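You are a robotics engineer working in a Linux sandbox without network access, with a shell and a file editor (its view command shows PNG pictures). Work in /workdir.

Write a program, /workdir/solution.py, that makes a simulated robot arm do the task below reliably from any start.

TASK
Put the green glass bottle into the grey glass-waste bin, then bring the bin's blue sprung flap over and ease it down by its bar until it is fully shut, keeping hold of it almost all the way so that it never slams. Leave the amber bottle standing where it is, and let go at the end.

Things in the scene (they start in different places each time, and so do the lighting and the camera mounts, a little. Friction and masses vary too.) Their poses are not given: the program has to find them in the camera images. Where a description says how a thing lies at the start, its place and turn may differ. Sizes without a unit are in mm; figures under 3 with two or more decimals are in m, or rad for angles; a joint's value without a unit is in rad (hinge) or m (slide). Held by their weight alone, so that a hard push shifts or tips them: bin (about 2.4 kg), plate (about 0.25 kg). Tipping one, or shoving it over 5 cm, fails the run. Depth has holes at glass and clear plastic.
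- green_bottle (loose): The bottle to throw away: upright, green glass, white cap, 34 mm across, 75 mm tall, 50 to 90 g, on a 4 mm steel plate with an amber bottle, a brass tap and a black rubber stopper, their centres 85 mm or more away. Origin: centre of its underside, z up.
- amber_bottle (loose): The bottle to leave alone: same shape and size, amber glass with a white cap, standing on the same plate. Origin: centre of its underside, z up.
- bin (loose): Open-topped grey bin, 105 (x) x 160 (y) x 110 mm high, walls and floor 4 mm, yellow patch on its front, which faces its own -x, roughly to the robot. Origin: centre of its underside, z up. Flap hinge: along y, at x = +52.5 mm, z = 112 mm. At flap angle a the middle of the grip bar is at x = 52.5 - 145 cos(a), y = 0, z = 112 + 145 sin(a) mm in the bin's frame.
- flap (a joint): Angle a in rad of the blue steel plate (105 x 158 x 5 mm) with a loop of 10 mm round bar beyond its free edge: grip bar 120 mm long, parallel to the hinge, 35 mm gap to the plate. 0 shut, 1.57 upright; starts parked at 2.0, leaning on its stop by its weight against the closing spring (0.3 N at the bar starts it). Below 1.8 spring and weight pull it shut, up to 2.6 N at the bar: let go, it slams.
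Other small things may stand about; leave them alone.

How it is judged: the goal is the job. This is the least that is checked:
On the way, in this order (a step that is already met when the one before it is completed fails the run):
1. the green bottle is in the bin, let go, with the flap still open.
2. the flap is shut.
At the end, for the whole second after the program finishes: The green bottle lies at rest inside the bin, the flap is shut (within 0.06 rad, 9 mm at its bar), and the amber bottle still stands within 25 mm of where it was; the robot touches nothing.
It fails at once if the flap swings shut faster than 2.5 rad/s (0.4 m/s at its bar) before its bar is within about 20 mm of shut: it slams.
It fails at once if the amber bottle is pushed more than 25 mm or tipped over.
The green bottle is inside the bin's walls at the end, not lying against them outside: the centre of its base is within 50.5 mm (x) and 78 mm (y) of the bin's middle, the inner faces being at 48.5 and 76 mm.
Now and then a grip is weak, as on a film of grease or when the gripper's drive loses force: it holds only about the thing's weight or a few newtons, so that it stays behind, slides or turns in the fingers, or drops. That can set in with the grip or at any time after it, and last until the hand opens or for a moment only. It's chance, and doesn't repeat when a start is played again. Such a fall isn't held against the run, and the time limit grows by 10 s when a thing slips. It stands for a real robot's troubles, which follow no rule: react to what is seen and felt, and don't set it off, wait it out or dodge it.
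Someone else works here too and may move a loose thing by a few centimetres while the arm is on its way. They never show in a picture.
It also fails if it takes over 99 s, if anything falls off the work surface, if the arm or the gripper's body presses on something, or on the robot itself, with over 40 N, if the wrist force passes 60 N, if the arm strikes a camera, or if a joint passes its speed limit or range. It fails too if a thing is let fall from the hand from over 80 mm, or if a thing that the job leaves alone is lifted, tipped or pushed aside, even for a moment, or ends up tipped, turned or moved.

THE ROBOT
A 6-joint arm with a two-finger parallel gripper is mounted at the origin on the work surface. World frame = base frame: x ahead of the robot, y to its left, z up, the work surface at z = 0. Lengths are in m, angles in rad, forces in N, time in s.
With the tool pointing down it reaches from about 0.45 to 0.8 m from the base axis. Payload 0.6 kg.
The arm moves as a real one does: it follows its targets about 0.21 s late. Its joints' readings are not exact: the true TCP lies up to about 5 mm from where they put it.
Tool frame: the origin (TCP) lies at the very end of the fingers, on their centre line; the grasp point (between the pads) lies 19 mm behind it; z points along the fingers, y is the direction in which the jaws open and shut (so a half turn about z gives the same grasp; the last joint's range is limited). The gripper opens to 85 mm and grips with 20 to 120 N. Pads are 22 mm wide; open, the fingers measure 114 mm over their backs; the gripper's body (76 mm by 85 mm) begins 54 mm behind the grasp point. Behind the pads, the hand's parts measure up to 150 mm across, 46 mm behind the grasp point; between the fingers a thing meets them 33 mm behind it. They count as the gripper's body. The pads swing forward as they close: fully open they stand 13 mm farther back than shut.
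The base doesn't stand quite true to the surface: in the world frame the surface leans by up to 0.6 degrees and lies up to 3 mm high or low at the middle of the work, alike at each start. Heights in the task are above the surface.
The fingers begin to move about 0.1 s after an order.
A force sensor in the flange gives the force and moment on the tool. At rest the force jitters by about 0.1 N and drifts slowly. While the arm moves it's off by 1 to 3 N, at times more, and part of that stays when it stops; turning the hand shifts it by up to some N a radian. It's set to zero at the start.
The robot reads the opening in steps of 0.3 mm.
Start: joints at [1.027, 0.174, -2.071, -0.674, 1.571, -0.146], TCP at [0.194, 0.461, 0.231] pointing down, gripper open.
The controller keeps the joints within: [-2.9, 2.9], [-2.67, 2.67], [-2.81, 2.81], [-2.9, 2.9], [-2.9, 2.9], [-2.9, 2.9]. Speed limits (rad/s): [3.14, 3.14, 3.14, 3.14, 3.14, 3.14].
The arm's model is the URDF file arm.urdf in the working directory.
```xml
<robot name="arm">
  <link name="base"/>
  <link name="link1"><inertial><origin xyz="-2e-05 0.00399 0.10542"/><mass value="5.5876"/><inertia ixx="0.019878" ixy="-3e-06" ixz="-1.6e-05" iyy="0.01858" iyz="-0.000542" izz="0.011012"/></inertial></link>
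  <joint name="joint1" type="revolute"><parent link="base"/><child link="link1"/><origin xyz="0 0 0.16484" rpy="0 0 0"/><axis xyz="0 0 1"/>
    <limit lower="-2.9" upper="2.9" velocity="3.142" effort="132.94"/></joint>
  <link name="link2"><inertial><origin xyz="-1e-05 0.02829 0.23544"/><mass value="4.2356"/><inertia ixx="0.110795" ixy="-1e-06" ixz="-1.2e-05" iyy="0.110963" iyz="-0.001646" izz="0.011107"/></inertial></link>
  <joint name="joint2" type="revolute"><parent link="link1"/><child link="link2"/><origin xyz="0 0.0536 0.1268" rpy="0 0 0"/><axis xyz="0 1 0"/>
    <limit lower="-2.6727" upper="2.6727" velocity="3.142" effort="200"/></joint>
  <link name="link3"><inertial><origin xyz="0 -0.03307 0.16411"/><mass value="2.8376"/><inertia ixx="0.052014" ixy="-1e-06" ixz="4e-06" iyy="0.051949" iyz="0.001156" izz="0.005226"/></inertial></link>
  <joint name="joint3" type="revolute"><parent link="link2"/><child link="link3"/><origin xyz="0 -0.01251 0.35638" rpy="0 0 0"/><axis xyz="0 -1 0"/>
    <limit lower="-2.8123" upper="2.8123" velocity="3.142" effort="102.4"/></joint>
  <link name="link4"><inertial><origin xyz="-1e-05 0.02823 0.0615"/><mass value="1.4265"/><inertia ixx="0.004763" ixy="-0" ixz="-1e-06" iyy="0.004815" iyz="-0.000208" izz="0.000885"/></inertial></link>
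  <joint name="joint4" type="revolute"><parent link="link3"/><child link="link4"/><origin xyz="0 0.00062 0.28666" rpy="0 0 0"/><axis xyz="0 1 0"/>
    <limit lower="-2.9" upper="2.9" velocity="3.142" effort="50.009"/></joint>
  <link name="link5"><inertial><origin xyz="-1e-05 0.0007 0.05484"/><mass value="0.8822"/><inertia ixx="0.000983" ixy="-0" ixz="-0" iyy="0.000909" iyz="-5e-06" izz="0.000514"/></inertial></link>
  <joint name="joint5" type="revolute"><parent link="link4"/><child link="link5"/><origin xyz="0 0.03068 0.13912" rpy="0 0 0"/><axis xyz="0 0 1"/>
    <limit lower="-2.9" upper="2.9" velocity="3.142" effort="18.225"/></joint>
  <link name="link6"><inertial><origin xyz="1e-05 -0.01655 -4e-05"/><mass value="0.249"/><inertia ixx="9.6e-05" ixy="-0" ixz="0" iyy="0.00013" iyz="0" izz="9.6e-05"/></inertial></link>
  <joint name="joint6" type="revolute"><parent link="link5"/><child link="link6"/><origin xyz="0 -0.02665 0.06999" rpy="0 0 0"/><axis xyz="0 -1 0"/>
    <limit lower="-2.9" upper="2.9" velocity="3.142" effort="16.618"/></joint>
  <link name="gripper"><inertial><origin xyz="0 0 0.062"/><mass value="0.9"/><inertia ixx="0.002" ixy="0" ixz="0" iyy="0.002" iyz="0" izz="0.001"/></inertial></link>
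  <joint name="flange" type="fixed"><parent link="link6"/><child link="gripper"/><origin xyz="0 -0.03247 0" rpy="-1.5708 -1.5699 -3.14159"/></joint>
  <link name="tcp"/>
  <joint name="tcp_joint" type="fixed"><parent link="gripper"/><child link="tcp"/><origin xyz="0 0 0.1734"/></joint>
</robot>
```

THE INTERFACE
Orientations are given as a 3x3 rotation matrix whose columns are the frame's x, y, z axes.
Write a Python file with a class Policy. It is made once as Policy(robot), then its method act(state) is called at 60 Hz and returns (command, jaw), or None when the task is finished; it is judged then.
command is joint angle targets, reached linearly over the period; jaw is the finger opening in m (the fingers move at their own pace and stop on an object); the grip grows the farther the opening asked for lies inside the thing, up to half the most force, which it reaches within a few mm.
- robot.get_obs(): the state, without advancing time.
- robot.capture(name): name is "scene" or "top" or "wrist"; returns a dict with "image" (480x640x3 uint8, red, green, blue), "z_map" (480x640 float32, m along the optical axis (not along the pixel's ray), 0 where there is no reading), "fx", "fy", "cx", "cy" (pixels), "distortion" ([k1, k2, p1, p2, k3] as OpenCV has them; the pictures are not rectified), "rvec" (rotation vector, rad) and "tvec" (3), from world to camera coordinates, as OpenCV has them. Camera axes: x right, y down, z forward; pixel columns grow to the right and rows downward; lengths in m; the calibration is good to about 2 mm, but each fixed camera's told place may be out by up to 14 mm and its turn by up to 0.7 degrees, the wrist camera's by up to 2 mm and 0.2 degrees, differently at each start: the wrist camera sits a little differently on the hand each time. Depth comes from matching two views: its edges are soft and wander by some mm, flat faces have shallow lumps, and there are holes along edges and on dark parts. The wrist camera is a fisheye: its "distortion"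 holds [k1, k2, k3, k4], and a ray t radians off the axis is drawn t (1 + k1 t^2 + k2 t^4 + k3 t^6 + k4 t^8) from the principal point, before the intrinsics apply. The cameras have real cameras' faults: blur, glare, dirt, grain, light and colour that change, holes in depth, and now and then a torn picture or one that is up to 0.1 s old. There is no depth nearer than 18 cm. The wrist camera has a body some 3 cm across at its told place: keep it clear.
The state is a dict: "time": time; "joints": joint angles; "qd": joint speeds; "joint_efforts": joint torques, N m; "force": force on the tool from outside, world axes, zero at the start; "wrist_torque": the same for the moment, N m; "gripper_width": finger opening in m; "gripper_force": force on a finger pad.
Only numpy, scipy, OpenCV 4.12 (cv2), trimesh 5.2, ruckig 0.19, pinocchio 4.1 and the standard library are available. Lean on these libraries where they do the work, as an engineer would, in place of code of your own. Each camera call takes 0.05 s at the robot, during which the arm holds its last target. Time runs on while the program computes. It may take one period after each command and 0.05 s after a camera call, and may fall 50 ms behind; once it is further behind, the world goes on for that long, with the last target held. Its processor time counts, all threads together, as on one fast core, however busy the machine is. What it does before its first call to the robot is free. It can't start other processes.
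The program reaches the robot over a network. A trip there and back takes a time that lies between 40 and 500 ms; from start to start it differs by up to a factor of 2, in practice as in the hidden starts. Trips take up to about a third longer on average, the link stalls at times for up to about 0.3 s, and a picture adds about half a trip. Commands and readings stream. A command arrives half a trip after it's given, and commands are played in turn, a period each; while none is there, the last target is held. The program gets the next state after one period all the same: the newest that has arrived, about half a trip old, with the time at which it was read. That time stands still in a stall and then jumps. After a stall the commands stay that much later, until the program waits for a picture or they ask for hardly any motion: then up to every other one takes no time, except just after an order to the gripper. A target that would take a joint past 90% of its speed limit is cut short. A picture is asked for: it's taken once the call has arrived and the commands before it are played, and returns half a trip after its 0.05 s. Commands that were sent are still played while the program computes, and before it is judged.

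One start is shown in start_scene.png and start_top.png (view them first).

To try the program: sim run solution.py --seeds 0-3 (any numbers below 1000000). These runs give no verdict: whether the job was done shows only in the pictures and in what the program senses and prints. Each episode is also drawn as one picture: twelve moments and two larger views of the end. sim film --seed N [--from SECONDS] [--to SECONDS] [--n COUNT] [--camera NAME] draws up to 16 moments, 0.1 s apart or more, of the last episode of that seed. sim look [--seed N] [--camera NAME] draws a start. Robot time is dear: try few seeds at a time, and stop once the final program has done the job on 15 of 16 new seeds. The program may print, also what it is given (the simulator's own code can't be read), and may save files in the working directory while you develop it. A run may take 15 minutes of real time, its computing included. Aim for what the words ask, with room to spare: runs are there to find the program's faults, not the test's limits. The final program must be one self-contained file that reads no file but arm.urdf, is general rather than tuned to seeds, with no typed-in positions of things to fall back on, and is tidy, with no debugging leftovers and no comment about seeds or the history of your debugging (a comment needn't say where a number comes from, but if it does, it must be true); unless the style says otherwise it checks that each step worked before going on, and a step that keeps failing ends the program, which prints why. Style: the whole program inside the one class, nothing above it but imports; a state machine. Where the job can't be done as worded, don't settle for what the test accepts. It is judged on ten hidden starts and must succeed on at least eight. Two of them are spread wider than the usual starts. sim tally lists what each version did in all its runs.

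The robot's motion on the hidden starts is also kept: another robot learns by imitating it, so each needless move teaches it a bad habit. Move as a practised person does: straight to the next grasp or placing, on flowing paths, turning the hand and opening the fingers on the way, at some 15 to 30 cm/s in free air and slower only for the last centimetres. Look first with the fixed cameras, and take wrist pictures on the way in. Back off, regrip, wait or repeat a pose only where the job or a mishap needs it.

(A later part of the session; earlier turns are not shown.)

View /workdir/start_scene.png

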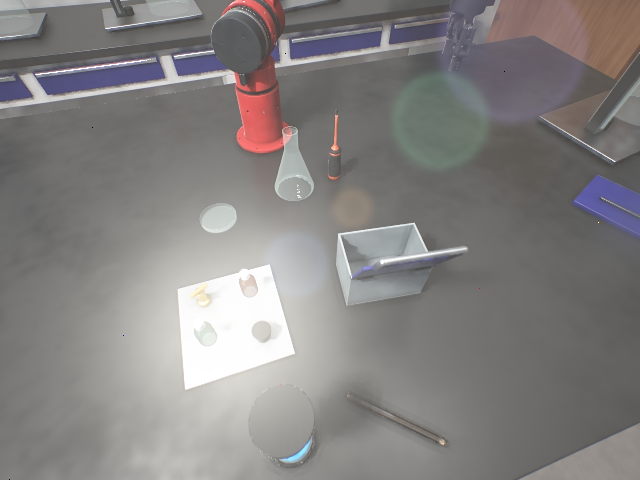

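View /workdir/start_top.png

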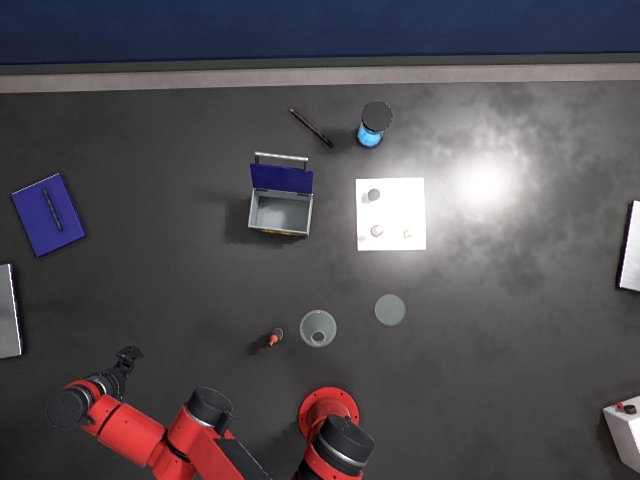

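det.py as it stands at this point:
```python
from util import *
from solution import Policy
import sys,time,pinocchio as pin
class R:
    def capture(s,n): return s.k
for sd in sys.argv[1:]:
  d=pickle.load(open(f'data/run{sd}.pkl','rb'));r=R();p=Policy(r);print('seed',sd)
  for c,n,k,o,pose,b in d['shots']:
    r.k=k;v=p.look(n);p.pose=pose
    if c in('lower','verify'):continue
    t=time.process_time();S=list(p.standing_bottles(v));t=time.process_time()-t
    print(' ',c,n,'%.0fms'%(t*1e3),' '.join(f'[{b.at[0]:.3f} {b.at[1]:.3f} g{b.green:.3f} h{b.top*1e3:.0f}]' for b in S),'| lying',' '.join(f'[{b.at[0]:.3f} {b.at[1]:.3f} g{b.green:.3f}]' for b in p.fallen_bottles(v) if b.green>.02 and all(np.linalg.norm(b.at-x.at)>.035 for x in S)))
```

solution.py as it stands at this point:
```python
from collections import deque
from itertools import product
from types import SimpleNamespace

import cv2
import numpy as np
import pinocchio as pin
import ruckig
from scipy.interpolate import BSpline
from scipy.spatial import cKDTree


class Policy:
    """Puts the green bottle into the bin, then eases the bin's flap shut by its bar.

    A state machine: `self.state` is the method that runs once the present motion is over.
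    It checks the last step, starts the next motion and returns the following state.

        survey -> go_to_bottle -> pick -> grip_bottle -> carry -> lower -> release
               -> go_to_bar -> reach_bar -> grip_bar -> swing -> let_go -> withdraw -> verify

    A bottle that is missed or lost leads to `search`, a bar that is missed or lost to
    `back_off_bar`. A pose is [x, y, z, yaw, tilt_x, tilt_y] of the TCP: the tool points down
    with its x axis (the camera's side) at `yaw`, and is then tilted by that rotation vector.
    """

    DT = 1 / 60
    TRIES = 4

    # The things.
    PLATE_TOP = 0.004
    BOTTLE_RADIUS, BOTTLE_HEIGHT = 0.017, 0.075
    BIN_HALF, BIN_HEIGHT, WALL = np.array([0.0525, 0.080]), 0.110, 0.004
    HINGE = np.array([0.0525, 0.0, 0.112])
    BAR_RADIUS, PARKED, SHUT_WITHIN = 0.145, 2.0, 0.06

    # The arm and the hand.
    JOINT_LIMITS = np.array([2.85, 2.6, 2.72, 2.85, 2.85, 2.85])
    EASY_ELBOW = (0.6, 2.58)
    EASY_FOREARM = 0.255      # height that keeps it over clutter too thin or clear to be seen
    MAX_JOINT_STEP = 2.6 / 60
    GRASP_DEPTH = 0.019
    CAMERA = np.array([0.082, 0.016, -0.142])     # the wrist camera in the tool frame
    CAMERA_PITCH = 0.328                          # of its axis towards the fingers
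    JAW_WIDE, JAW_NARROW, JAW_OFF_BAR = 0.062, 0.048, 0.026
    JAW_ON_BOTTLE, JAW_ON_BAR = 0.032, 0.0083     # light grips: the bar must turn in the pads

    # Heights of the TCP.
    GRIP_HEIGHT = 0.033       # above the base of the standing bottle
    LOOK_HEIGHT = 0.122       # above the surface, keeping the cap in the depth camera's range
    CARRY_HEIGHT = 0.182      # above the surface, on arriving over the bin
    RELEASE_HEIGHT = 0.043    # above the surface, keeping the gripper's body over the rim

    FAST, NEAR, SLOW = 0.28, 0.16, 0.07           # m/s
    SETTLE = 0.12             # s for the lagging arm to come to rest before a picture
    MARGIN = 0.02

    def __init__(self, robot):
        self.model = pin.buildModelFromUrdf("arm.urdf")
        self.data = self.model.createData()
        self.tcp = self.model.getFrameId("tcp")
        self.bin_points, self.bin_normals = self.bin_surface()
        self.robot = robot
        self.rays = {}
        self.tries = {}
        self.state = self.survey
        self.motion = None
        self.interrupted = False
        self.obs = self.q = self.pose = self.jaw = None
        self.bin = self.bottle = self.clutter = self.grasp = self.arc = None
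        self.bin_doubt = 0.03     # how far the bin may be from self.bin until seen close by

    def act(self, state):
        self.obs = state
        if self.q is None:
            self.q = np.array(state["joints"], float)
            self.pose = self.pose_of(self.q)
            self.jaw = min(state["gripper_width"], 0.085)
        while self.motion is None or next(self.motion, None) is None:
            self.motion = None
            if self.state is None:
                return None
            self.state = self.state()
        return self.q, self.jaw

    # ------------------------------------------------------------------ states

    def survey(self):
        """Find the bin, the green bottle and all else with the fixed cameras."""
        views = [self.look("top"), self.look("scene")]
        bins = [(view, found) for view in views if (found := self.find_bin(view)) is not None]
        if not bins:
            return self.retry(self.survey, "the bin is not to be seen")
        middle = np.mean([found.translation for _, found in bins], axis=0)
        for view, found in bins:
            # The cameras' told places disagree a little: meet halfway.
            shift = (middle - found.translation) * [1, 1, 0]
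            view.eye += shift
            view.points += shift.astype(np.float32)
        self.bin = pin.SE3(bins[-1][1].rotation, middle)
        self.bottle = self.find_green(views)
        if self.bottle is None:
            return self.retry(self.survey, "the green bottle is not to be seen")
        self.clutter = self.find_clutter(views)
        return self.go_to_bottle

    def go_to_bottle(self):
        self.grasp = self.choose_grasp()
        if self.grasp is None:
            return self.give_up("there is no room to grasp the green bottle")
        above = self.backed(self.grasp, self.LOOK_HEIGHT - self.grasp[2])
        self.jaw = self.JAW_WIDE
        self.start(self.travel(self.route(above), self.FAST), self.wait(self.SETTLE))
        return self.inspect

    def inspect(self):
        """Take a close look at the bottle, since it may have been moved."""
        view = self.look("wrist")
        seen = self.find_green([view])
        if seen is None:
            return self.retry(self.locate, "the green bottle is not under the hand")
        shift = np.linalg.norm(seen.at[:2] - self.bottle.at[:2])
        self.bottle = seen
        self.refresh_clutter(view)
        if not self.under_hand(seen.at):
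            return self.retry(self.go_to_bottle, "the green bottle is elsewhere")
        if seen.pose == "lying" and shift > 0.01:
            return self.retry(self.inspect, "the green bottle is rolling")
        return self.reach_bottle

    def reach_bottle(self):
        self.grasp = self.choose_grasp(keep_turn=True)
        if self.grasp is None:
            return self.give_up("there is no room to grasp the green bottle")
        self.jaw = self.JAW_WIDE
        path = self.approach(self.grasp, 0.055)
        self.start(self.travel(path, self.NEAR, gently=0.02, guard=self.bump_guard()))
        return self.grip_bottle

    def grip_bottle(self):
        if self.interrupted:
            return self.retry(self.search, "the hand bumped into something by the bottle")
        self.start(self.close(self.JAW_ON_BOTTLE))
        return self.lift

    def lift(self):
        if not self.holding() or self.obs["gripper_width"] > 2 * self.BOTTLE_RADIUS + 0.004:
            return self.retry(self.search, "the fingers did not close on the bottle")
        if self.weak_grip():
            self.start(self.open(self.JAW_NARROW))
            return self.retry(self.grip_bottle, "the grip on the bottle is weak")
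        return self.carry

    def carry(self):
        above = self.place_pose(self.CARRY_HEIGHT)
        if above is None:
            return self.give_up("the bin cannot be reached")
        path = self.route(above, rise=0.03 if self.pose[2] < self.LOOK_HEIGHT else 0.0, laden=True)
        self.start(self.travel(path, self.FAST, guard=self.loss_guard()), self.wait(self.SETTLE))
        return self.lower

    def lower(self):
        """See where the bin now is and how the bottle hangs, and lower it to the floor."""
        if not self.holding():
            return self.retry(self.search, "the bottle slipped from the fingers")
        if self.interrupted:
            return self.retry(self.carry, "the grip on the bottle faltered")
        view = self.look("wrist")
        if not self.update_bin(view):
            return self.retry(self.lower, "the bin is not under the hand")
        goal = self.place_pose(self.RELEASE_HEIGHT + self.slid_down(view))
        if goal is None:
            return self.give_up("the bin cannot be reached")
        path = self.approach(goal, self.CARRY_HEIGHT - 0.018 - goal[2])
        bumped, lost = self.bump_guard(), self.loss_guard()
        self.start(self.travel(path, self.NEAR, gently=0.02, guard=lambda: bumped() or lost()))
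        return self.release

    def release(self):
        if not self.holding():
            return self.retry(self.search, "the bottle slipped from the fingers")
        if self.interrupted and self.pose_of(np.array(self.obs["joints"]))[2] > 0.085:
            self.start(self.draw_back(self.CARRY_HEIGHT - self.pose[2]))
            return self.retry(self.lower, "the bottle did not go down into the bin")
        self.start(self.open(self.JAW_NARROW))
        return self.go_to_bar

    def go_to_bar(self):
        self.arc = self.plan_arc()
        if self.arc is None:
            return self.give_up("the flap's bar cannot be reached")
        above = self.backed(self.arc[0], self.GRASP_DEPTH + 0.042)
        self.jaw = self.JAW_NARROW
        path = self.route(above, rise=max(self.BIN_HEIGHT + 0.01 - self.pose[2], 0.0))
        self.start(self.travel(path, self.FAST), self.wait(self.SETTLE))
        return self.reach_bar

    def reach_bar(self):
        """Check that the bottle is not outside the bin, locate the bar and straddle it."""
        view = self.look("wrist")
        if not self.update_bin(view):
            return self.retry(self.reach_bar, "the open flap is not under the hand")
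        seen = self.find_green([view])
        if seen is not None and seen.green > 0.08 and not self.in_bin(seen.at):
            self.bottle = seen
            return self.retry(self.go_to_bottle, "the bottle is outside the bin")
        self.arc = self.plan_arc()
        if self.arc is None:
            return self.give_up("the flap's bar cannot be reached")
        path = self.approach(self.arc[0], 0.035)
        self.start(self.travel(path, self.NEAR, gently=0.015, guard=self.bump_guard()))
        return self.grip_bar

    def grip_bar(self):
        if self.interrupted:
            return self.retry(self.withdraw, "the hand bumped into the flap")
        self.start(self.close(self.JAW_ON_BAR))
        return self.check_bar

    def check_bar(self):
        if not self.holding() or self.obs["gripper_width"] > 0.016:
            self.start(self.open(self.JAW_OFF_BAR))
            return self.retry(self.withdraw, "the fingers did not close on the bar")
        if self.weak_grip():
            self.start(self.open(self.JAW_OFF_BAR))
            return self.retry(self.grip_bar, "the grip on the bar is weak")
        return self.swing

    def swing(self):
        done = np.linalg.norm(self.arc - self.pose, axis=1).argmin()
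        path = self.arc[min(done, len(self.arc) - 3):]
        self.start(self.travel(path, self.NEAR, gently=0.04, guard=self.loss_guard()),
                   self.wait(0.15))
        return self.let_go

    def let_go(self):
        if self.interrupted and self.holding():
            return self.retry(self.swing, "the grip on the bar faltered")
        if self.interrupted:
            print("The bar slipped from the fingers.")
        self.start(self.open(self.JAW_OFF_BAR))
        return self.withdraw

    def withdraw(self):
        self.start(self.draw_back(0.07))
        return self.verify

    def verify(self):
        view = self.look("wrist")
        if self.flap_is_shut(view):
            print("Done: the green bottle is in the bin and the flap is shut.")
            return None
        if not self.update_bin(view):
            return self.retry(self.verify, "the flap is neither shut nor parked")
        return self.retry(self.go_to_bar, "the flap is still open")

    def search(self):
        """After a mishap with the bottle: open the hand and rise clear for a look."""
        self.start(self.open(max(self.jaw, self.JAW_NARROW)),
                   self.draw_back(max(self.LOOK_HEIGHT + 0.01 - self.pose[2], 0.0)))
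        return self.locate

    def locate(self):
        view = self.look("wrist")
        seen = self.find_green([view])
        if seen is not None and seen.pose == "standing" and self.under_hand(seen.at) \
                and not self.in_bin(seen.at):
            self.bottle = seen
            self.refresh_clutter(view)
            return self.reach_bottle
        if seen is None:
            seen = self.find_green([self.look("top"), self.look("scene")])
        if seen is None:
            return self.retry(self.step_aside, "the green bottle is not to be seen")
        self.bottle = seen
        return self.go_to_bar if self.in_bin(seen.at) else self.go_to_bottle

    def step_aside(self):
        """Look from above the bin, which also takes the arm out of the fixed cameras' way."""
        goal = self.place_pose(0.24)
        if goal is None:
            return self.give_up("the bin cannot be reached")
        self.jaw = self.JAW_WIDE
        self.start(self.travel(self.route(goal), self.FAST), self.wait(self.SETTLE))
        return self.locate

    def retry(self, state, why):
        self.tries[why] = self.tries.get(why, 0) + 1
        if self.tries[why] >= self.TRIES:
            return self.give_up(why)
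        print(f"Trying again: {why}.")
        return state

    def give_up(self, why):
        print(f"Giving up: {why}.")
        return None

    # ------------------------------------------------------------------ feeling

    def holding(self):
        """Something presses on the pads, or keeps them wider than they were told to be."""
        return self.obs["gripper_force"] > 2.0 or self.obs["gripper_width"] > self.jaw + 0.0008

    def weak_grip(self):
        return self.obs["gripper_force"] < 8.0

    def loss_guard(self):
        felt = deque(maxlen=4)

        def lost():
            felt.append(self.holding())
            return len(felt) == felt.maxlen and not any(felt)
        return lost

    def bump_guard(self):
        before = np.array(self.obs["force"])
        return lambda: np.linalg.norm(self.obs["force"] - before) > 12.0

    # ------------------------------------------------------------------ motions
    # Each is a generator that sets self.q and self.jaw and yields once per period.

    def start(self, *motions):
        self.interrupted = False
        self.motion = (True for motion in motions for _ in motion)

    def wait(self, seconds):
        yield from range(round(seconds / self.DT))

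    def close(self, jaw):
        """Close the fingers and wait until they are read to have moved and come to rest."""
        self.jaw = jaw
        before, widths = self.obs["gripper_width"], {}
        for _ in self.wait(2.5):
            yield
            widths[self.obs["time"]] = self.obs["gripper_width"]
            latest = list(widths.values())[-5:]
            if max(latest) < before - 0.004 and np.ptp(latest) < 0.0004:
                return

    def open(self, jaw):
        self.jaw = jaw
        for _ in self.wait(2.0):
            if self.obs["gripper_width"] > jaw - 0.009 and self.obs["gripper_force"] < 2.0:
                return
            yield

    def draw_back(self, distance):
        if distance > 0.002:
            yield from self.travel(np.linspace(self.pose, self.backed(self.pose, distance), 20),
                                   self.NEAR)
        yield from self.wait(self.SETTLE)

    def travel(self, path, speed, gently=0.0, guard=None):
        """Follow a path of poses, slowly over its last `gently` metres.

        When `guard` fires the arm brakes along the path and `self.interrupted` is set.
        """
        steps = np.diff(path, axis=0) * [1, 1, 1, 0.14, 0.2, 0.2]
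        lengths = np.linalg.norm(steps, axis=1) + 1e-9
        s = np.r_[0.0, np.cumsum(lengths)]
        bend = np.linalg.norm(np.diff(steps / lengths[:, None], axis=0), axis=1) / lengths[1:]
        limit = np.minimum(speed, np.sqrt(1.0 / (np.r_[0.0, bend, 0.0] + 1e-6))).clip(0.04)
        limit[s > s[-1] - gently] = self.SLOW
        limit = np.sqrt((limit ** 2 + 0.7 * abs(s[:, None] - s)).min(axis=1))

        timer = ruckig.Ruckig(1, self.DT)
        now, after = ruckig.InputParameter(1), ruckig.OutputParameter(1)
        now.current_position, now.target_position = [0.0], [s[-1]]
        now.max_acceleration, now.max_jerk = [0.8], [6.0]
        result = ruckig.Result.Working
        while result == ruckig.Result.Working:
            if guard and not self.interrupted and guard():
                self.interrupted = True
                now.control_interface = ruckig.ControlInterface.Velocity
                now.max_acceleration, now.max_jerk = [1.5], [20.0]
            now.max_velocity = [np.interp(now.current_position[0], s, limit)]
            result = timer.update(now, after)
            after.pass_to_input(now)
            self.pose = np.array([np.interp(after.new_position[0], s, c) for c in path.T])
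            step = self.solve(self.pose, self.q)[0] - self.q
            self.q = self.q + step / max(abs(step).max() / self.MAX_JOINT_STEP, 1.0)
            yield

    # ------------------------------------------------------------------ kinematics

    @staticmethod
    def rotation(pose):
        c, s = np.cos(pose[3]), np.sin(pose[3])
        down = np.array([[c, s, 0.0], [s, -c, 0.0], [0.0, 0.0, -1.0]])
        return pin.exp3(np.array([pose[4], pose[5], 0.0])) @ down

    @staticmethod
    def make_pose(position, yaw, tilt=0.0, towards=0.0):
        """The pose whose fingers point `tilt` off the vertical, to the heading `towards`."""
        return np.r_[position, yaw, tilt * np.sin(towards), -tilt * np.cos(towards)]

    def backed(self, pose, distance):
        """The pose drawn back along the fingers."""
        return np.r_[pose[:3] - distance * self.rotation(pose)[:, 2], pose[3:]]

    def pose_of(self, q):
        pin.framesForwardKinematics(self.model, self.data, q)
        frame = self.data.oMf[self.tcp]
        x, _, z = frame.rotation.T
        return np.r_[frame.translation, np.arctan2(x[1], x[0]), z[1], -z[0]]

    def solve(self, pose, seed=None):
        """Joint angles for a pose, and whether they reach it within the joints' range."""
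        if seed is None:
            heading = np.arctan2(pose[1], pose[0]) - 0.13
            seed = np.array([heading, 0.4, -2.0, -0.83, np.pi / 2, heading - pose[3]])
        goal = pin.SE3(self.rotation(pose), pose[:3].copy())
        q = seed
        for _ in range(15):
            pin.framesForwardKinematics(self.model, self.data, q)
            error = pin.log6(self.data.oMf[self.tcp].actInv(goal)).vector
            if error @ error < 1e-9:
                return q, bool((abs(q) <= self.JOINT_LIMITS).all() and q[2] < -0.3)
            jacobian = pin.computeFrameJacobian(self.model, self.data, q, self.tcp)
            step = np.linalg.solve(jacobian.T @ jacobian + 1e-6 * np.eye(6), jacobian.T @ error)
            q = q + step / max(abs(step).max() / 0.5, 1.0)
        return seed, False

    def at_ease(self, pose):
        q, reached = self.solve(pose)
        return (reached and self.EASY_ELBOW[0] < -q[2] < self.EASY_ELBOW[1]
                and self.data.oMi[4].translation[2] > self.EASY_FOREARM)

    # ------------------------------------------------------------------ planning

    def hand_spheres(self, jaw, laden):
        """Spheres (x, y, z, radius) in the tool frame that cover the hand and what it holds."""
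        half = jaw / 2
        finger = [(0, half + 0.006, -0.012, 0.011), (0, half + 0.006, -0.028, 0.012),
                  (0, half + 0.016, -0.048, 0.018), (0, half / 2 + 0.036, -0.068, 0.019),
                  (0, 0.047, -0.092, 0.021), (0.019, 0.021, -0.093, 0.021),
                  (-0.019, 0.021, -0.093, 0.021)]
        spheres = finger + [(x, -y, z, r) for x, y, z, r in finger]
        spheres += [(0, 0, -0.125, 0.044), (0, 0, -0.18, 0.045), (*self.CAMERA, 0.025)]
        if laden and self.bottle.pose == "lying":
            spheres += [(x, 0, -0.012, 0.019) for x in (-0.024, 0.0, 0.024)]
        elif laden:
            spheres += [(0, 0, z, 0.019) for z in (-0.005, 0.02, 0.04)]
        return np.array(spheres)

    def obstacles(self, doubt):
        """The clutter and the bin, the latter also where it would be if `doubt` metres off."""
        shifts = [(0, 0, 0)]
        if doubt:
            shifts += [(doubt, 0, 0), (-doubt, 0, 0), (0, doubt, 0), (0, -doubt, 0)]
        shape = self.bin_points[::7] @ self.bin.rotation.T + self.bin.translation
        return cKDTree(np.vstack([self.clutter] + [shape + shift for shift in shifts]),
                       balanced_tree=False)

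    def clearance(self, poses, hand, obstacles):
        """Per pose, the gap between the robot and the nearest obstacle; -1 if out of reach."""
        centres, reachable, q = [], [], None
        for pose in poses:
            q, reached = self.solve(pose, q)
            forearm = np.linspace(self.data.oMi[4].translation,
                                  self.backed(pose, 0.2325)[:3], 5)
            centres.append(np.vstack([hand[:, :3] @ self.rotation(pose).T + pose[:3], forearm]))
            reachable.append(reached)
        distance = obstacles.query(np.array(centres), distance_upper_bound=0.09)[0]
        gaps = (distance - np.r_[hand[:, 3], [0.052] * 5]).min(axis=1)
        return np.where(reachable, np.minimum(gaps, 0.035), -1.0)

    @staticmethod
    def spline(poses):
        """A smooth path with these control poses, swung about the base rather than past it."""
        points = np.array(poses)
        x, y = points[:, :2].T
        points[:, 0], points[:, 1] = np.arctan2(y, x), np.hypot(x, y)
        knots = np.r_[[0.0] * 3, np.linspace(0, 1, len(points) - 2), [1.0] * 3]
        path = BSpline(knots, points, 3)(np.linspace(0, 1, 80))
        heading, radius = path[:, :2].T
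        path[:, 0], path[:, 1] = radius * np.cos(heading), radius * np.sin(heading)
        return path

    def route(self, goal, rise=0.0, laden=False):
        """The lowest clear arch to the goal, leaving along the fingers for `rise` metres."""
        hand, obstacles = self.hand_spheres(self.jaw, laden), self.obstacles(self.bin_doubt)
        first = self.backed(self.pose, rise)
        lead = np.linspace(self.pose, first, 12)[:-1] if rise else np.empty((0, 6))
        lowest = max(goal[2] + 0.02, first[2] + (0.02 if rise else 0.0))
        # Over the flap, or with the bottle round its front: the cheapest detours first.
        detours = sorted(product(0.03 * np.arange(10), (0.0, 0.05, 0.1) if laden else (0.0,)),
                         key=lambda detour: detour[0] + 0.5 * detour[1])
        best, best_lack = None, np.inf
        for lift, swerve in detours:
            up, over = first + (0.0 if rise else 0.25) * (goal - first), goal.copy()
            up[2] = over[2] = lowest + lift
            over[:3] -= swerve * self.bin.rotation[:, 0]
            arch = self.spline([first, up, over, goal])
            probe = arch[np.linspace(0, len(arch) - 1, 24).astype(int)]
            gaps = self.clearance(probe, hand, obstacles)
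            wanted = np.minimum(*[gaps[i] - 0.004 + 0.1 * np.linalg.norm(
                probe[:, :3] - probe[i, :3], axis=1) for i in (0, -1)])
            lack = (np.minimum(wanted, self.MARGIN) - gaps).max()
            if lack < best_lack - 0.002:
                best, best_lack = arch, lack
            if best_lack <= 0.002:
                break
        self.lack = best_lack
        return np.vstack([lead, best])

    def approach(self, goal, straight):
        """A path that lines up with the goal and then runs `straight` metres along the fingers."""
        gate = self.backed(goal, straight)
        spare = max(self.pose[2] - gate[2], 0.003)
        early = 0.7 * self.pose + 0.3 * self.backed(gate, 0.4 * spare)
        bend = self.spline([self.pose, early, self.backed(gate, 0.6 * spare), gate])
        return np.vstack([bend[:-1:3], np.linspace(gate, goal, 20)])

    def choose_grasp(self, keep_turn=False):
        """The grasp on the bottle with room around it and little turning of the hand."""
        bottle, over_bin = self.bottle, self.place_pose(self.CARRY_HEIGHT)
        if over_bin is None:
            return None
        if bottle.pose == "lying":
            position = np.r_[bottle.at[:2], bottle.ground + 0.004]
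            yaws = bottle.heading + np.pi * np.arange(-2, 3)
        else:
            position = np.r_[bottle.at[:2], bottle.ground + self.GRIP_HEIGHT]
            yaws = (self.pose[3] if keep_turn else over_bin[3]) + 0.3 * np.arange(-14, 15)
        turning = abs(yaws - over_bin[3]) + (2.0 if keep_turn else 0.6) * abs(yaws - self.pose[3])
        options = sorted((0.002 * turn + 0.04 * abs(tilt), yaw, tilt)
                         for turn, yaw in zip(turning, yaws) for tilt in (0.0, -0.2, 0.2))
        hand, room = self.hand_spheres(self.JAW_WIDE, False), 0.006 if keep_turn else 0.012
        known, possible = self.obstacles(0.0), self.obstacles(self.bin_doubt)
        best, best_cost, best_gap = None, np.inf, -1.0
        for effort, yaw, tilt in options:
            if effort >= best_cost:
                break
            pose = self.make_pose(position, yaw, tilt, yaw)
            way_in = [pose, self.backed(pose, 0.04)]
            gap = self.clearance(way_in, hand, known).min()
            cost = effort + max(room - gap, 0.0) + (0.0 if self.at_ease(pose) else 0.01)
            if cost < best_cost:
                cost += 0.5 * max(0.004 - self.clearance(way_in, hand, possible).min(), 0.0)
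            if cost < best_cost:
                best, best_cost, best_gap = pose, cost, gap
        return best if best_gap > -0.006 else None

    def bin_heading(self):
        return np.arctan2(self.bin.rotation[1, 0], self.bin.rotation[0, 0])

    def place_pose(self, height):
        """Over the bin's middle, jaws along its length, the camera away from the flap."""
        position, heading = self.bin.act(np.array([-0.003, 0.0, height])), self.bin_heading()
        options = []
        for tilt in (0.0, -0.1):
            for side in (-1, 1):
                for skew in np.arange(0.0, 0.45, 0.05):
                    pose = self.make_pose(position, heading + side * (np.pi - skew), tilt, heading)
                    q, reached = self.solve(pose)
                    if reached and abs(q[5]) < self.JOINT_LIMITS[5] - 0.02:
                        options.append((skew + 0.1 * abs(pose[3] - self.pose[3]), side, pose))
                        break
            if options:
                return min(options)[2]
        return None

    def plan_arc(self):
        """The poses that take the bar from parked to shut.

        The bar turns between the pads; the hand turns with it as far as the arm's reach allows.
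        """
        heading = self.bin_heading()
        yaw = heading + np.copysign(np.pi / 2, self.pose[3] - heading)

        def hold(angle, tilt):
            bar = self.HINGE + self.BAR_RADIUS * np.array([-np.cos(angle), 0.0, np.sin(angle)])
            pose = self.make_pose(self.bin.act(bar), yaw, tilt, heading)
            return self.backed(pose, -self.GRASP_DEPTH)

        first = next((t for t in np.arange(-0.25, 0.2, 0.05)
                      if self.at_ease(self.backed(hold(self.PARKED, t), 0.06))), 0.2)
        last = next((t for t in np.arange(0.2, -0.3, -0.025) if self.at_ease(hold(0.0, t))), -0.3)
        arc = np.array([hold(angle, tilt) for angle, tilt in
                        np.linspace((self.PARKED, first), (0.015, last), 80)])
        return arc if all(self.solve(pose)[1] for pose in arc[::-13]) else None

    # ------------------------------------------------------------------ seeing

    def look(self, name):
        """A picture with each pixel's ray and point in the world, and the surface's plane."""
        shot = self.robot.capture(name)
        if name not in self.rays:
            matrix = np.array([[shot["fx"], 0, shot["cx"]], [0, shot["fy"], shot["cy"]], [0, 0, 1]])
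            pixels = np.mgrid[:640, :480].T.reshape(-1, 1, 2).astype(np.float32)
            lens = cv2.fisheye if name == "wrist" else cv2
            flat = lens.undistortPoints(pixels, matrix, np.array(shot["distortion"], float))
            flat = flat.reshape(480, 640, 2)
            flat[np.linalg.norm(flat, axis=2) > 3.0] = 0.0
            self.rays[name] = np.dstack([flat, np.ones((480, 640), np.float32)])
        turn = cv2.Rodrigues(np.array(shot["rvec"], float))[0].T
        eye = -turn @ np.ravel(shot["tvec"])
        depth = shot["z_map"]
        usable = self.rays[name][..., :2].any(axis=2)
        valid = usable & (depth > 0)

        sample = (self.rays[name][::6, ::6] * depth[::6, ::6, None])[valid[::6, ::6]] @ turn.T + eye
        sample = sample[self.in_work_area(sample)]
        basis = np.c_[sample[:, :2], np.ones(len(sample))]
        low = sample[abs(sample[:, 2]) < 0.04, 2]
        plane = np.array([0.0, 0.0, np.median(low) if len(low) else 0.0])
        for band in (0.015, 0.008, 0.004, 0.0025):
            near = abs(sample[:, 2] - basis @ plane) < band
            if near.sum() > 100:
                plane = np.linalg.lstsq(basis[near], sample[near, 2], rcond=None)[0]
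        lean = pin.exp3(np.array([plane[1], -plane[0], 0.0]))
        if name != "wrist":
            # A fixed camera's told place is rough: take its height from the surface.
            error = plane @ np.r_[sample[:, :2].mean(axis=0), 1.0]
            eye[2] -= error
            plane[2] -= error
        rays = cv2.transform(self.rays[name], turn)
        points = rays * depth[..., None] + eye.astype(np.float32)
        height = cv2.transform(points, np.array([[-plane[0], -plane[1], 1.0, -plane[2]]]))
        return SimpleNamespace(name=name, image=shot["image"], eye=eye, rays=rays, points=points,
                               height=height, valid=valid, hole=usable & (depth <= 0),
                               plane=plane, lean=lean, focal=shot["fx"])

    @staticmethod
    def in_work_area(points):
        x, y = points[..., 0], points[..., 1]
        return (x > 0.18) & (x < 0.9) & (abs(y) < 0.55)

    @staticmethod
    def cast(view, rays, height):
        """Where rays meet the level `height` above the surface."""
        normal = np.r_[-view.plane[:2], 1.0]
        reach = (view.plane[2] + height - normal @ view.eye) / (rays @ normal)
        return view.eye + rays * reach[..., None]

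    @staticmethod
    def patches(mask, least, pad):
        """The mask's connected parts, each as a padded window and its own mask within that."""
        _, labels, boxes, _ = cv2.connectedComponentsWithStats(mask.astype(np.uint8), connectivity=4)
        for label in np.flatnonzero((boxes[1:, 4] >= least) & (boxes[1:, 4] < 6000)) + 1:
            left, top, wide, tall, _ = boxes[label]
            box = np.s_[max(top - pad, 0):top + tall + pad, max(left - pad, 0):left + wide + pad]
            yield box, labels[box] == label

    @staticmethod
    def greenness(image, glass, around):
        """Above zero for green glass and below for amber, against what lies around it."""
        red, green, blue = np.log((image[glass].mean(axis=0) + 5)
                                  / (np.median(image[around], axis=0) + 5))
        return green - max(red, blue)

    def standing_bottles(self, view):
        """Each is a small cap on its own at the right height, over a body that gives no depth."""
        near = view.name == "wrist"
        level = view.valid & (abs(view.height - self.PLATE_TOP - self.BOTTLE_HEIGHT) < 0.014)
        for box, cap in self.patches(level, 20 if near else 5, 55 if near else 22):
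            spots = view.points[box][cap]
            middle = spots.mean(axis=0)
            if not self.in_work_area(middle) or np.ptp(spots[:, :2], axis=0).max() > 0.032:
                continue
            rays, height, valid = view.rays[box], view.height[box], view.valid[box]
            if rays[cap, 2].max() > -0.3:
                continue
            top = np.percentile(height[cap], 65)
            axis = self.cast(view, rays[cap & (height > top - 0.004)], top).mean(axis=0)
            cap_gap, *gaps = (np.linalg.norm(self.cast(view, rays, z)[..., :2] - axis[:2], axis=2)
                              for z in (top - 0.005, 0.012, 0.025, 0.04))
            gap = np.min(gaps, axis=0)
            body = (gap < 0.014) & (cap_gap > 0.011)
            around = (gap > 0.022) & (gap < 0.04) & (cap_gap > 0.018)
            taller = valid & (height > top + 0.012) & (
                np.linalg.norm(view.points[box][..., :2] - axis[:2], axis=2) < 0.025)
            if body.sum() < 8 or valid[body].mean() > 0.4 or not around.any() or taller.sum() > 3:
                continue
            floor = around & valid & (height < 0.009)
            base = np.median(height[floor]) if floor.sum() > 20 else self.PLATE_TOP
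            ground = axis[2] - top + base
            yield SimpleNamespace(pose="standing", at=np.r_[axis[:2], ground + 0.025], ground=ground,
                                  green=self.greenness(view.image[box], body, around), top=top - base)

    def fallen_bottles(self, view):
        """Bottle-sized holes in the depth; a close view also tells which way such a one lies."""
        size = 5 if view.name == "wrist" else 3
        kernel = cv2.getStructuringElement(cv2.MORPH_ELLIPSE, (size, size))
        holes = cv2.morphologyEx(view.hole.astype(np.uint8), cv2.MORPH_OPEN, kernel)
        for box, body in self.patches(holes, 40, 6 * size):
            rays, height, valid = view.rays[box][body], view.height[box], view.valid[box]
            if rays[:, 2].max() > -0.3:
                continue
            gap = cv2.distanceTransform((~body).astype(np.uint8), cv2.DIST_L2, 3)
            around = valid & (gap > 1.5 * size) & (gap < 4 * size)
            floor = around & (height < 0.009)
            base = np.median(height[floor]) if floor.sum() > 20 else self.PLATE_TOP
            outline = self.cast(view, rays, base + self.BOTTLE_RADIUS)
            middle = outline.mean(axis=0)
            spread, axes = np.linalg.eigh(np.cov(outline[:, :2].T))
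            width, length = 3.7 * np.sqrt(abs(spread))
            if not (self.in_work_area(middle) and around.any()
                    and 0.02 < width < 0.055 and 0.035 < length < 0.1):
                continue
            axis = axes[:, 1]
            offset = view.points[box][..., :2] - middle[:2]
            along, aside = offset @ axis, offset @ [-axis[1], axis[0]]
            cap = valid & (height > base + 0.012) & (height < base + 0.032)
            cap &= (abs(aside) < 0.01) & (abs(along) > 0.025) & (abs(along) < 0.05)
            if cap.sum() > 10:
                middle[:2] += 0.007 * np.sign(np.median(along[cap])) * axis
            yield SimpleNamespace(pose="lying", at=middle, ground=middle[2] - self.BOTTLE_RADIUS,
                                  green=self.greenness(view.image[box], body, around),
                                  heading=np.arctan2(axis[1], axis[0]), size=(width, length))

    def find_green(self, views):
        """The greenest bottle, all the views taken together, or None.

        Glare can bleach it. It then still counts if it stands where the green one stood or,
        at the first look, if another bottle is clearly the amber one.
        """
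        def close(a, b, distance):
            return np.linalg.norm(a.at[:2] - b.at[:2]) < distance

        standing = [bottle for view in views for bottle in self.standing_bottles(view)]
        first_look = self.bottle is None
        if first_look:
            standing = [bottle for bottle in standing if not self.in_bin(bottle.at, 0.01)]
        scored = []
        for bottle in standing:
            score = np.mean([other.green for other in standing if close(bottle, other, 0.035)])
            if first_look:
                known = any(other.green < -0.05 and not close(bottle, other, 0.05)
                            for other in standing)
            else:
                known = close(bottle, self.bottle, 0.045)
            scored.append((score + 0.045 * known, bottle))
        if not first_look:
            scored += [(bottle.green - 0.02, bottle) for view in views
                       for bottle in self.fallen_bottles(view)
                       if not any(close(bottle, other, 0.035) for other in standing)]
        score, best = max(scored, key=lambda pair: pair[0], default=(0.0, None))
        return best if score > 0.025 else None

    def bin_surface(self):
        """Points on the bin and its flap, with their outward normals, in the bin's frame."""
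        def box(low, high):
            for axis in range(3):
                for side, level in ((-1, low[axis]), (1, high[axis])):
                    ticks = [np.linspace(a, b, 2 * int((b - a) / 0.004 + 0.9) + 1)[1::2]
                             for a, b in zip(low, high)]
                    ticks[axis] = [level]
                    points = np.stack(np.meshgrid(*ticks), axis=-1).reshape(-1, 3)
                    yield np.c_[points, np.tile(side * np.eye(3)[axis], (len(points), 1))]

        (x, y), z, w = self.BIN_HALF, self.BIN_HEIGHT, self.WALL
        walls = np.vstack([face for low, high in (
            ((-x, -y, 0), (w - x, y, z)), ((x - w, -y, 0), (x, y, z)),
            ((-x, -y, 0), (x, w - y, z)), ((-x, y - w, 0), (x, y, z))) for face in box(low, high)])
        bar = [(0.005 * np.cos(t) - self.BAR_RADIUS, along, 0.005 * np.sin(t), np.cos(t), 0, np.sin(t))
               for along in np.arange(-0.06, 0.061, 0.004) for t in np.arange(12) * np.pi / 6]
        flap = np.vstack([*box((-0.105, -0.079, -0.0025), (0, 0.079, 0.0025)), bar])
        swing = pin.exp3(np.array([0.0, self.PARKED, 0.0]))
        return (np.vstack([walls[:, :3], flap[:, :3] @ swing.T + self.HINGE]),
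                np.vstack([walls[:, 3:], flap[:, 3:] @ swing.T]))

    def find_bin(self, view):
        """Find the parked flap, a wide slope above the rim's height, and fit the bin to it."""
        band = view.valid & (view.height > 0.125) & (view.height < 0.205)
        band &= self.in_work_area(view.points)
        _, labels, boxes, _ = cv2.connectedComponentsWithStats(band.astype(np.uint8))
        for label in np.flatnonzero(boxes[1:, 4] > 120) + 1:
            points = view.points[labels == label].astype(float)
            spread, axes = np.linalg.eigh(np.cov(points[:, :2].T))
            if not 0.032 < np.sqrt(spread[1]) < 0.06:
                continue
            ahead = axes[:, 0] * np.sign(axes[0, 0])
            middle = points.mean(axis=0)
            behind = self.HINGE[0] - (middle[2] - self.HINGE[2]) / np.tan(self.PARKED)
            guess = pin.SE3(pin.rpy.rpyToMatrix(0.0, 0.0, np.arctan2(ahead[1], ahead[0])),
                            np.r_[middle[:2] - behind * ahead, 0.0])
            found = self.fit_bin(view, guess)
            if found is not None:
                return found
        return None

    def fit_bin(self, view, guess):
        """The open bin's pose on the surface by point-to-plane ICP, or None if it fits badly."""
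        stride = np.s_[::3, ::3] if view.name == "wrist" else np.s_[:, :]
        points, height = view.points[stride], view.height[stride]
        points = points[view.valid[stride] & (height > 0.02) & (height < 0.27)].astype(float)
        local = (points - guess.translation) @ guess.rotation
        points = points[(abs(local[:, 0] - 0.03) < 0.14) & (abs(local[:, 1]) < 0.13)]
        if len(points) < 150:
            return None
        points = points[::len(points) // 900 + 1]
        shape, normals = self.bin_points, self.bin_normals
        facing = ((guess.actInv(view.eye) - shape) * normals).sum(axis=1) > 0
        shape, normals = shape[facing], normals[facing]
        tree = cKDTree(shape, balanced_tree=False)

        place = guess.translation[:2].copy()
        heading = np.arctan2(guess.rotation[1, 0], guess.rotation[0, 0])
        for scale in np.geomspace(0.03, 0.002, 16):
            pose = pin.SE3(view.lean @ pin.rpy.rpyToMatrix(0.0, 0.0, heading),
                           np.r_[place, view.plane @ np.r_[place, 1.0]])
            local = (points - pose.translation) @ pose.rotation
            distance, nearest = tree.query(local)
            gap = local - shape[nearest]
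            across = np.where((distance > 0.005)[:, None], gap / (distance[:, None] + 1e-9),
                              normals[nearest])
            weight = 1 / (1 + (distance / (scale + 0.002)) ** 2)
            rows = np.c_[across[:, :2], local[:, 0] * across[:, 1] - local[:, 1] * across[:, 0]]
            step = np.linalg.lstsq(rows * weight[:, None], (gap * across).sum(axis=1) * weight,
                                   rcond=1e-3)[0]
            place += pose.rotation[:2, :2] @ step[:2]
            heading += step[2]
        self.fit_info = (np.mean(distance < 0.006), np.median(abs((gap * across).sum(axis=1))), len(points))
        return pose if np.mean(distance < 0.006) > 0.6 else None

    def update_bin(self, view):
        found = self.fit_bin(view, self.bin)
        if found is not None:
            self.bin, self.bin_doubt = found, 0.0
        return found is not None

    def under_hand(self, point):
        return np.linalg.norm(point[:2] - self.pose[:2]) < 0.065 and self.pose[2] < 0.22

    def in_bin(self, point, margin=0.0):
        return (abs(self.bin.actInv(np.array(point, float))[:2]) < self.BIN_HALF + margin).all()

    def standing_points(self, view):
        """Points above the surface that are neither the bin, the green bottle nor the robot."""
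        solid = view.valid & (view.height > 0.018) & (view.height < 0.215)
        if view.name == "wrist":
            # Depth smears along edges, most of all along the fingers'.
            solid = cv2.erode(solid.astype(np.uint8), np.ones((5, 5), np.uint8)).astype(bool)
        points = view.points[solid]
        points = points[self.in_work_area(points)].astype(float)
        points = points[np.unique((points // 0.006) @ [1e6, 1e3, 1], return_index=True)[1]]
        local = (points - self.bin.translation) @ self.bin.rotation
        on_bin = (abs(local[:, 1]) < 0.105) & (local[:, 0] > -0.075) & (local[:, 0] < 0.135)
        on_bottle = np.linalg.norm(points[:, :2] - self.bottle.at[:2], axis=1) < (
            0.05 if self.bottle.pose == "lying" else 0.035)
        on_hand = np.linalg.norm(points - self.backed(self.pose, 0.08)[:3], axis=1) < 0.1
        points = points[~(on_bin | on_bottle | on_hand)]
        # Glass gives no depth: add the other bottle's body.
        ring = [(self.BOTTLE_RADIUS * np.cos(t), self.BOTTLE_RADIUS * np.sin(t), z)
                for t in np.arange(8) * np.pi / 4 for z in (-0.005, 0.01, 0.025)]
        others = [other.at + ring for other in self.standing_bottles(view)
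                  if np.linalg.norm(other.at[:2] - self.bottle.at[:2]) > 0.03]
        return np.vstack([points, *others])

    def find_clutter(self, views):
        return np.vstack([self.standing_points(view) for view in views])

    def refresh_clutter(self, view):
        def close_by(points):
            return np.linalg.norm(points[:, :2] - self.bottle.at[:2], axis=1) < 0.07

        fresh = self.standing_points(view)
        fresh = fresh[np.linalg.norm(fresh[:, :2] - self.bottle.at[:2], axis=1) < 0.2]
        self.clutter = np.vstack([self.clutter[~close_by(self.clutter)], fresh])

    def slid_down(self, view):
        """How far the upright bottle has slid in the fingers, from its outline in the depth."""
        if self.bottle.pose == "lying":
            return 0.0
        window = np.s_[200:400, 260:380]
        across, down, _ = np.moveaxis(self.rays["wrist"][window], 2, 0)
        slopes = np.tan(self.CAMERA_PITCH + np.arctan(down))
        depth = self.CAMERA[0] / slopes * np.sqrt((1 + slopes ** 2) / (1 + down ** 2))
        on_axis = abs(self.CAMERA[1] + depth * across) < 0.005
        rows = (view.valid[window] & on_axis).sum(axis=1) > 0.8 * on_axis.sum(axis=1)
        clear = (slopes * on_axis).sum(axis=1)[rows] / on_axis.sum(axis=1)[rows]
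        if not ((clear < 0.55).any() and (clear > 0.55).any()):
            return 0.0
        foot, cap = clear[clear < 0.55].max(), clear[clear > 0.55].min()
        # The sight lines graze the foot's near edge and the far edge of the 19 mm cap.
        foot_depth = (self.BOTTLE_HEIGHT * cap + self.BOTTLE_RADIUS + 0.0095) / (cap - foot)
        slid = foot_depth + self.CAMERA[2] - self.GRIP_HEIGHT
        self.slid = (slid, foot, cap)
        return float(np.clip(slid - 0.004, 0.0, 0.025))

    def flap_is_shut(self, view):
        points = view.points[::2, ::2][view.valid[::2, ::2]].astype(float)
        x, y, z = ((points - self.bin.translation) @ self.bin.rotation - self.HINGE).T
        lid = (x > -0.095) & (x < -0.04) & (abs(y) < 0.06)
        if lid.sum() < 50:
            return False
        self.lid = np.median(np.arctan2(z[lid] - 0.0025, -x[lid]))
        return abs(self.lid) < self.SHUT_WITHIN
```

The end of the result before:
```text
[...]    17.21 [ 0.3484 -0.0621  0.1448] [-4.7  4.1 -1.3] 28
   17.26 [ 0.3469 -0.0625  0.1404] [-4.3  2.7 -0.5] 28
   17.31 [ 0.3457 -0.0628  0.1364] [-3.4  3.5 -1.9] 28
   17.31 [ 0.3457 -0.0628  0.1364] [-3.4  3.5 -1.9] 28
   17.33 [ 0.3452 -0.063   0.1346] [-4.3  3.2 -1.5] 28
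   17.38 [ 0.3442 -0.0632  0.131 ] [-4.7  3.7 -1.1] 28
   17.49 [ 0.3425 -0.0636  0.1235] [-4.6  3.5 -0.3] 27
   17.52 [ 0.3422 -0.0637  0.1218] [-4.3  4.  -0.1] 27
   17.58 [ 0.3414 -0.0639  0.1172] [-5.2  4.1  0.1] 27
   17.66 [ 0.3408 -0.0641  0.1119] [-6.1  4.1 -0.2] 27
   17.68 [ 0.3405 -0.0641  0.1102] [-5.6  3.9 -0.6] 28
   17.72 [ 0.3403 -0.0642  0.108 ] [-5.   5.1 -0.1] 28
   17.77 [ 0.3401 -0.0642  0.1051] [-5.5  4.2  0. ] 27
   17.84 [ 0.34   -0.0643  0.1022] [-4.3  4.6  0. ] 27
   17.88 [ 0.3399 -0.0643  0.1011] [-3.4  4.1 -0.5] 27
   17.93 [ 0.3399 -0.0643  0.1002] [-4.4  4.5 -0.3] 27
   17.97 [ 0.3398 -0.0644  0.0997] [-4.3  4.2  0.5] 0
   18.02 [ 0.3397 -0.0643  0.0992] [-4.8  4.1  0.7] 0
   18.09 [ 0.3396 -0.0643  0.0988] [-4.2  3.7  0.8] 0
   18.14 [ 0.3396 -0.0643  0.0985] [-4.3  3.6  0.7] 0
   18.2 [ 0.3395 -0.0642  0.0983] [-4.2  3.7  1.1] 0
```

```bash
cd /workdir; python - <<'E'
s=open('solution.py').read()
def rep(a,b):
    global s
    assert s.count(a)==1,(s.count(a),a)
    s=s.replace(a,b)
rep("(0.015, last)","(0.003, last)")
rep("self.wait(0.15))","self.wait(0.2))")
rep("""            return self.retry(self.locate, "the green bottle is not under the hand")
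        shift = np.linalg.norm(seen.at[:2] - self.bottle.at[:2])
""","""            self.blind_yaws.append(self.pose[3])
            return self.retry(self.locate, "the green bottle is not under the hand")
        if self.bottle.pose == "standing" and seen.upright is not None:
            seen = seen.upright
        shift = np.linalg.norm(seen.at[:2] - self.bottle.at[:2])
""")
rep("        self.tries = {}\n","        self.tries = {}\n        self.blind_yaws = []      # turns of the hand from which the bottle could not be made out\n")
rep("""        options = sorted((0.002""","""        if not keep_turn:
            turning += sum(10.0 * (abs(yaws - blind) < 0.7) for blind in self.blind_yaws)
        options = sorted((0.002""")
rep("""ground=ground,
                                  green=self.greenness(view.image[box], body, around), top=top - base)""","""ground=ground,
                                  green=self.greenness(view.image[box], body, around), upright=None)""")
rep('''        """Bottle-sized holes in the depth; a close view also tells which way such a one lies."""''',
'''        """Bottle-sized holes in the depth, each taken for a lying bottle.

        One with no cap at either end may be a standing bottle whose cap glares: `upright`.
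        """''')
i=s.index("            if cap.sum() > 10:");j=s.index("    def find_green")
s=s[:i]+'''            ground, upright = middle[2] - self.BOTTLE_RADIUS, None
            green = self.greenness(view.image[box], body, around)
            if cap.sum() > 10:
                middle[:2] += 0.007 * np.sign(np.median(along[cap])) * axis
            else:
                centre = self.cast(view, rays, base + 0.032).mean(axis=0)
                upright = SimpleNamespace(pose="standing", at=centre, ground=ground, green=green)
            yield SimpleNamespace(pose="lying", at=middle, ground=ground, green=green,
                                  heading=np.arctan2(axis[1], axis[0]), upright=upright)

'''+s[j:]
open('solution.py','w').write(s)
E
sed -i 's/ h{b.top\*1e3:.0f}//' det.py
cat > inject.py <<'E'


_Q = Policy
class Policy(_Q):
    n=0; done=False
    def act(s, st):
        st=dict(st)
        if s.cur=='carry' or s.n>0: s.n+=1
        if not hasattr(s,'T') and s.cur=='carry': s.T=DROP
        if s.n and s.T<s.n<s.T+65 and st['gripper_force']<2 and s.jaw<.035: st['gripper_width']=0.0321
        r=super().act(st)
        if r is not None and s.n and s.T<s.n<s.T+30: r=(r[0],max(r[1],0.039))
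        return r
E
cat > runi.sh <<'E'
cat solution.py devtail.py inject.py | sed "s/DROP/$2/" > devi.py
sim run devi.py --seeds $1 | tee out.txt | grep -vE " (carry|swing|grip_bottle|grip_bar|withdraw|check_bar) cpu|tag"
python - <<'P'
import re,os
for m in re.finditer(r'seed (\d+):.*?tag (\d+)',open('out.txt').read(),re.S):
    f=f'data/r_{m[2]}.pkl'
    if os.path.exists(f): os.replace(f,f'data/run{m[1]}.pkl')
P
E
bash runi.sh 10 3; bash runi.sh 11 50;
```

```text
seed 10: ran (26.24 s, 0.12 s of it while the program computed)
  peaks (forces smoothed over 0.04 s; joint_speed as a share of its limit): {'wrist_N': 6.29, 'joint_speed': 0.47}
  printed:
    0.00 survey cpu=0.21 w=85.4 gf=0 F=[0. 0. 0.] bottle [ 0.4348 -0.117   0.0292] standing g=0.103 bin [0.5008 0.1845 0.0005] -0.176 [  0.939   0.001 787.   ]
    0.00 go_to_bottle cpu=0.01 w=85.4 gf=0 F=[0. 0. 0.] grasp [ 0.4348 -0.117   0.0372  2.3655  0.      0.    ]
    3.84 inspect cpu=0.07 w=62.1 gf=0 F=[ 0.6 -3.9  2.1] bottle [ 0.4345 -0.1208  0.0306] standing g=0.088
    3.84 reach_bottle cpu=0.01 w=62.1 gf=0 F=[ 0.6 -3.9  2.1] grasp [ 0.4345 -0.1208  0.0386  2.3655  0.      0.    ]
    6.16 lift cpu=0.00 w=32.6 gf=23 F=[-0.1 -1.7  1.9]
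    Trying again: the bottle slipped from the fingers.
    7.08 lower cpu=0.00 w=32.1 gf=0 F=[-0.5 -2.2 -0.3] bin [0.5008 0.1845 0.0005] -0.176 [  0.939   0.001 787.   ] slid 0
    7.08 search cpu=0.00 w=32.1 gf=0 F=[-0.5 -2.2 -0.3]
    7.22 locate cpu=0.04 w=31.9 gf=0 F=[ 1.3 -3.3  0.7] bottle [ 0.4378 -0.1289  0.0227] lying g=0.062
    7.22 go_to_bottle cpu=0.01 w=31.9 gf=0 F=[ 1.3 -3.3  0.7] grasp [ 0.4378 -0.1289  0.0097  1.8667  0.1913  0.0583]
    8.74 inspect cpu=0.05 w=62.1 gf=0 F=[-0.8 -1.7 -0.7] bottle [ 0.4361 -0.1218  0.0305] standing g=0.086
    8.74 reach_bottle cpu=0.00 w=62.1 gf=0 F=[-0.8 -1.7 -0.7] grasp [ 0.4361 -0.1218  0.0385  1.8667  0.      0.    ]
    11.39 lift cpu=0.00 w=32.6 gf=24 F=[-0.6 -0.6  3.9]
    13.69 lower cpu=0.03 w=32.6 gf=24 F=[ 1.  -1.  -0.6] bin [ 0.4976  0.1797 -0.0004] -0.176 [  0.9359   0.0006 624.    ] slid [0.0047 0.3845 0.9132]
    15.69 release cpu=0.00 w=32.6 gf=24 F=[-0.  -2.8 -0.2]
    16.11 go_to_bar cpu=0.00 w=40.8 gf=0 F=[ 1.6 -2.2 -0.2]
    18.38 reach_bar cpu=0.05 w=48.0 gf=0 F=[-0.9 -1.   0.6] bin [0.4955 0.1784 0.0002] -0.176 [  0.8824   0.0006 774.    ]
    23.12 let_go cpu=0.00 w=8.9 gf=29 F=[-2.7 -2.3 -0.2]
    Done: the green bottle is in the bin and the flap is shut.
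    24.42 verify cpu=0.03 w=26.1 gf=0 F=[-0.1 -0.4 -0.1] lid -0.017876150813683992
seed 10 drawn, picture: /workdir/pics/film_15_10.png
1 run
seed 11: ran (14.67 s, 0.09 s of it while the program computed)
  peaks (forces smoothed over 0.04 s; joint_speed as a share of its limit): {'wrist_N': 33.65, 'joint_speed': 0.6}
  printed:
    0.00 survey cpu=0.19 w=85.4 gf=0 F=[0. 0. 0.] bottle [ 0.6248 -0.2391  0.0285] standing g=0.073 bin [ 0.5835  0.0675 -0.0013] -0.226 [  0.8692   0.0019 864.    ]
    0.00 go_to_bottle cpu=0.02 w=85.4 gf=0 F=[0. 0. 0.] grasp [ 0.6248 -0.2391  0.0365  1.9152  0.      0.    ]
    4.91 inspect cpu=0.06 w=62.1 gf=0 F=[ 0.5  0.  -0.3] bottle [ 0.6412 -0.2332  0.0369] standing g=0.083
    4.91 reach_bottle cpu=0.00 w=62.1 gf=0 F=[ 0.5  0.  -0.3] grasp [ 0.6412 -0.2332  0.0379  1.9152  0.      0.    ]
    7.47 lift cpu=0.00 w=32.6 gf=24 F=[ 0.7 -0.   2.6]
    Trying again: the bottle slipped from the fingers.
    9.19 lower cpu=0.00 w=32.1 gf=0 F=[ 1.9 -0.   1.8] bin [ 0.5835  0.0675 -0.0013] -0.226 [  0.8692   0.0019 864.    ] slid 0
    9.19 search cpu=0.00 w=32.1 gf=0 F=[ 1.9 -0.   1.8]
    9.36 locate cpu=0.04 w=31.9 gf=0 F=[ 1.1  0.9 -1. ] bottle [ 0.6157 -0.068   0.0171] lying g=0.229
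    9.36 go_to_bottle cpu=0.02 w=31.9 gf=0 F=[ 1.1  0.9 -1. ] grasp [ 0.6157 -0.068   0.0041 -0.4404  0.0853  0.1809]
    Trying again: the green bottle is rolling.
    12.27 inspect cpu=0.03 w=62.1 gf=0 F=[0.3 0.8 1.2] bottle [ 0.6222 -0.0382  0.0173] lying g=0.215
    12.27 inspect cpu=0.03 w=62.1 gf=0 F=[0.3 0.8 1.2] bottle [ 0.6221 -0.0382  0.0174] lying g=0.213
    Giving up: there is no room to grasp the green bottle.
    12.27 reach_bottle cpu=0.01 w=62.1 gf=0 F=[0.3 0.8 1.2] grasp None
seed 11 drawn, picture: /workdir/pics/film_16_11.png
1 run
```

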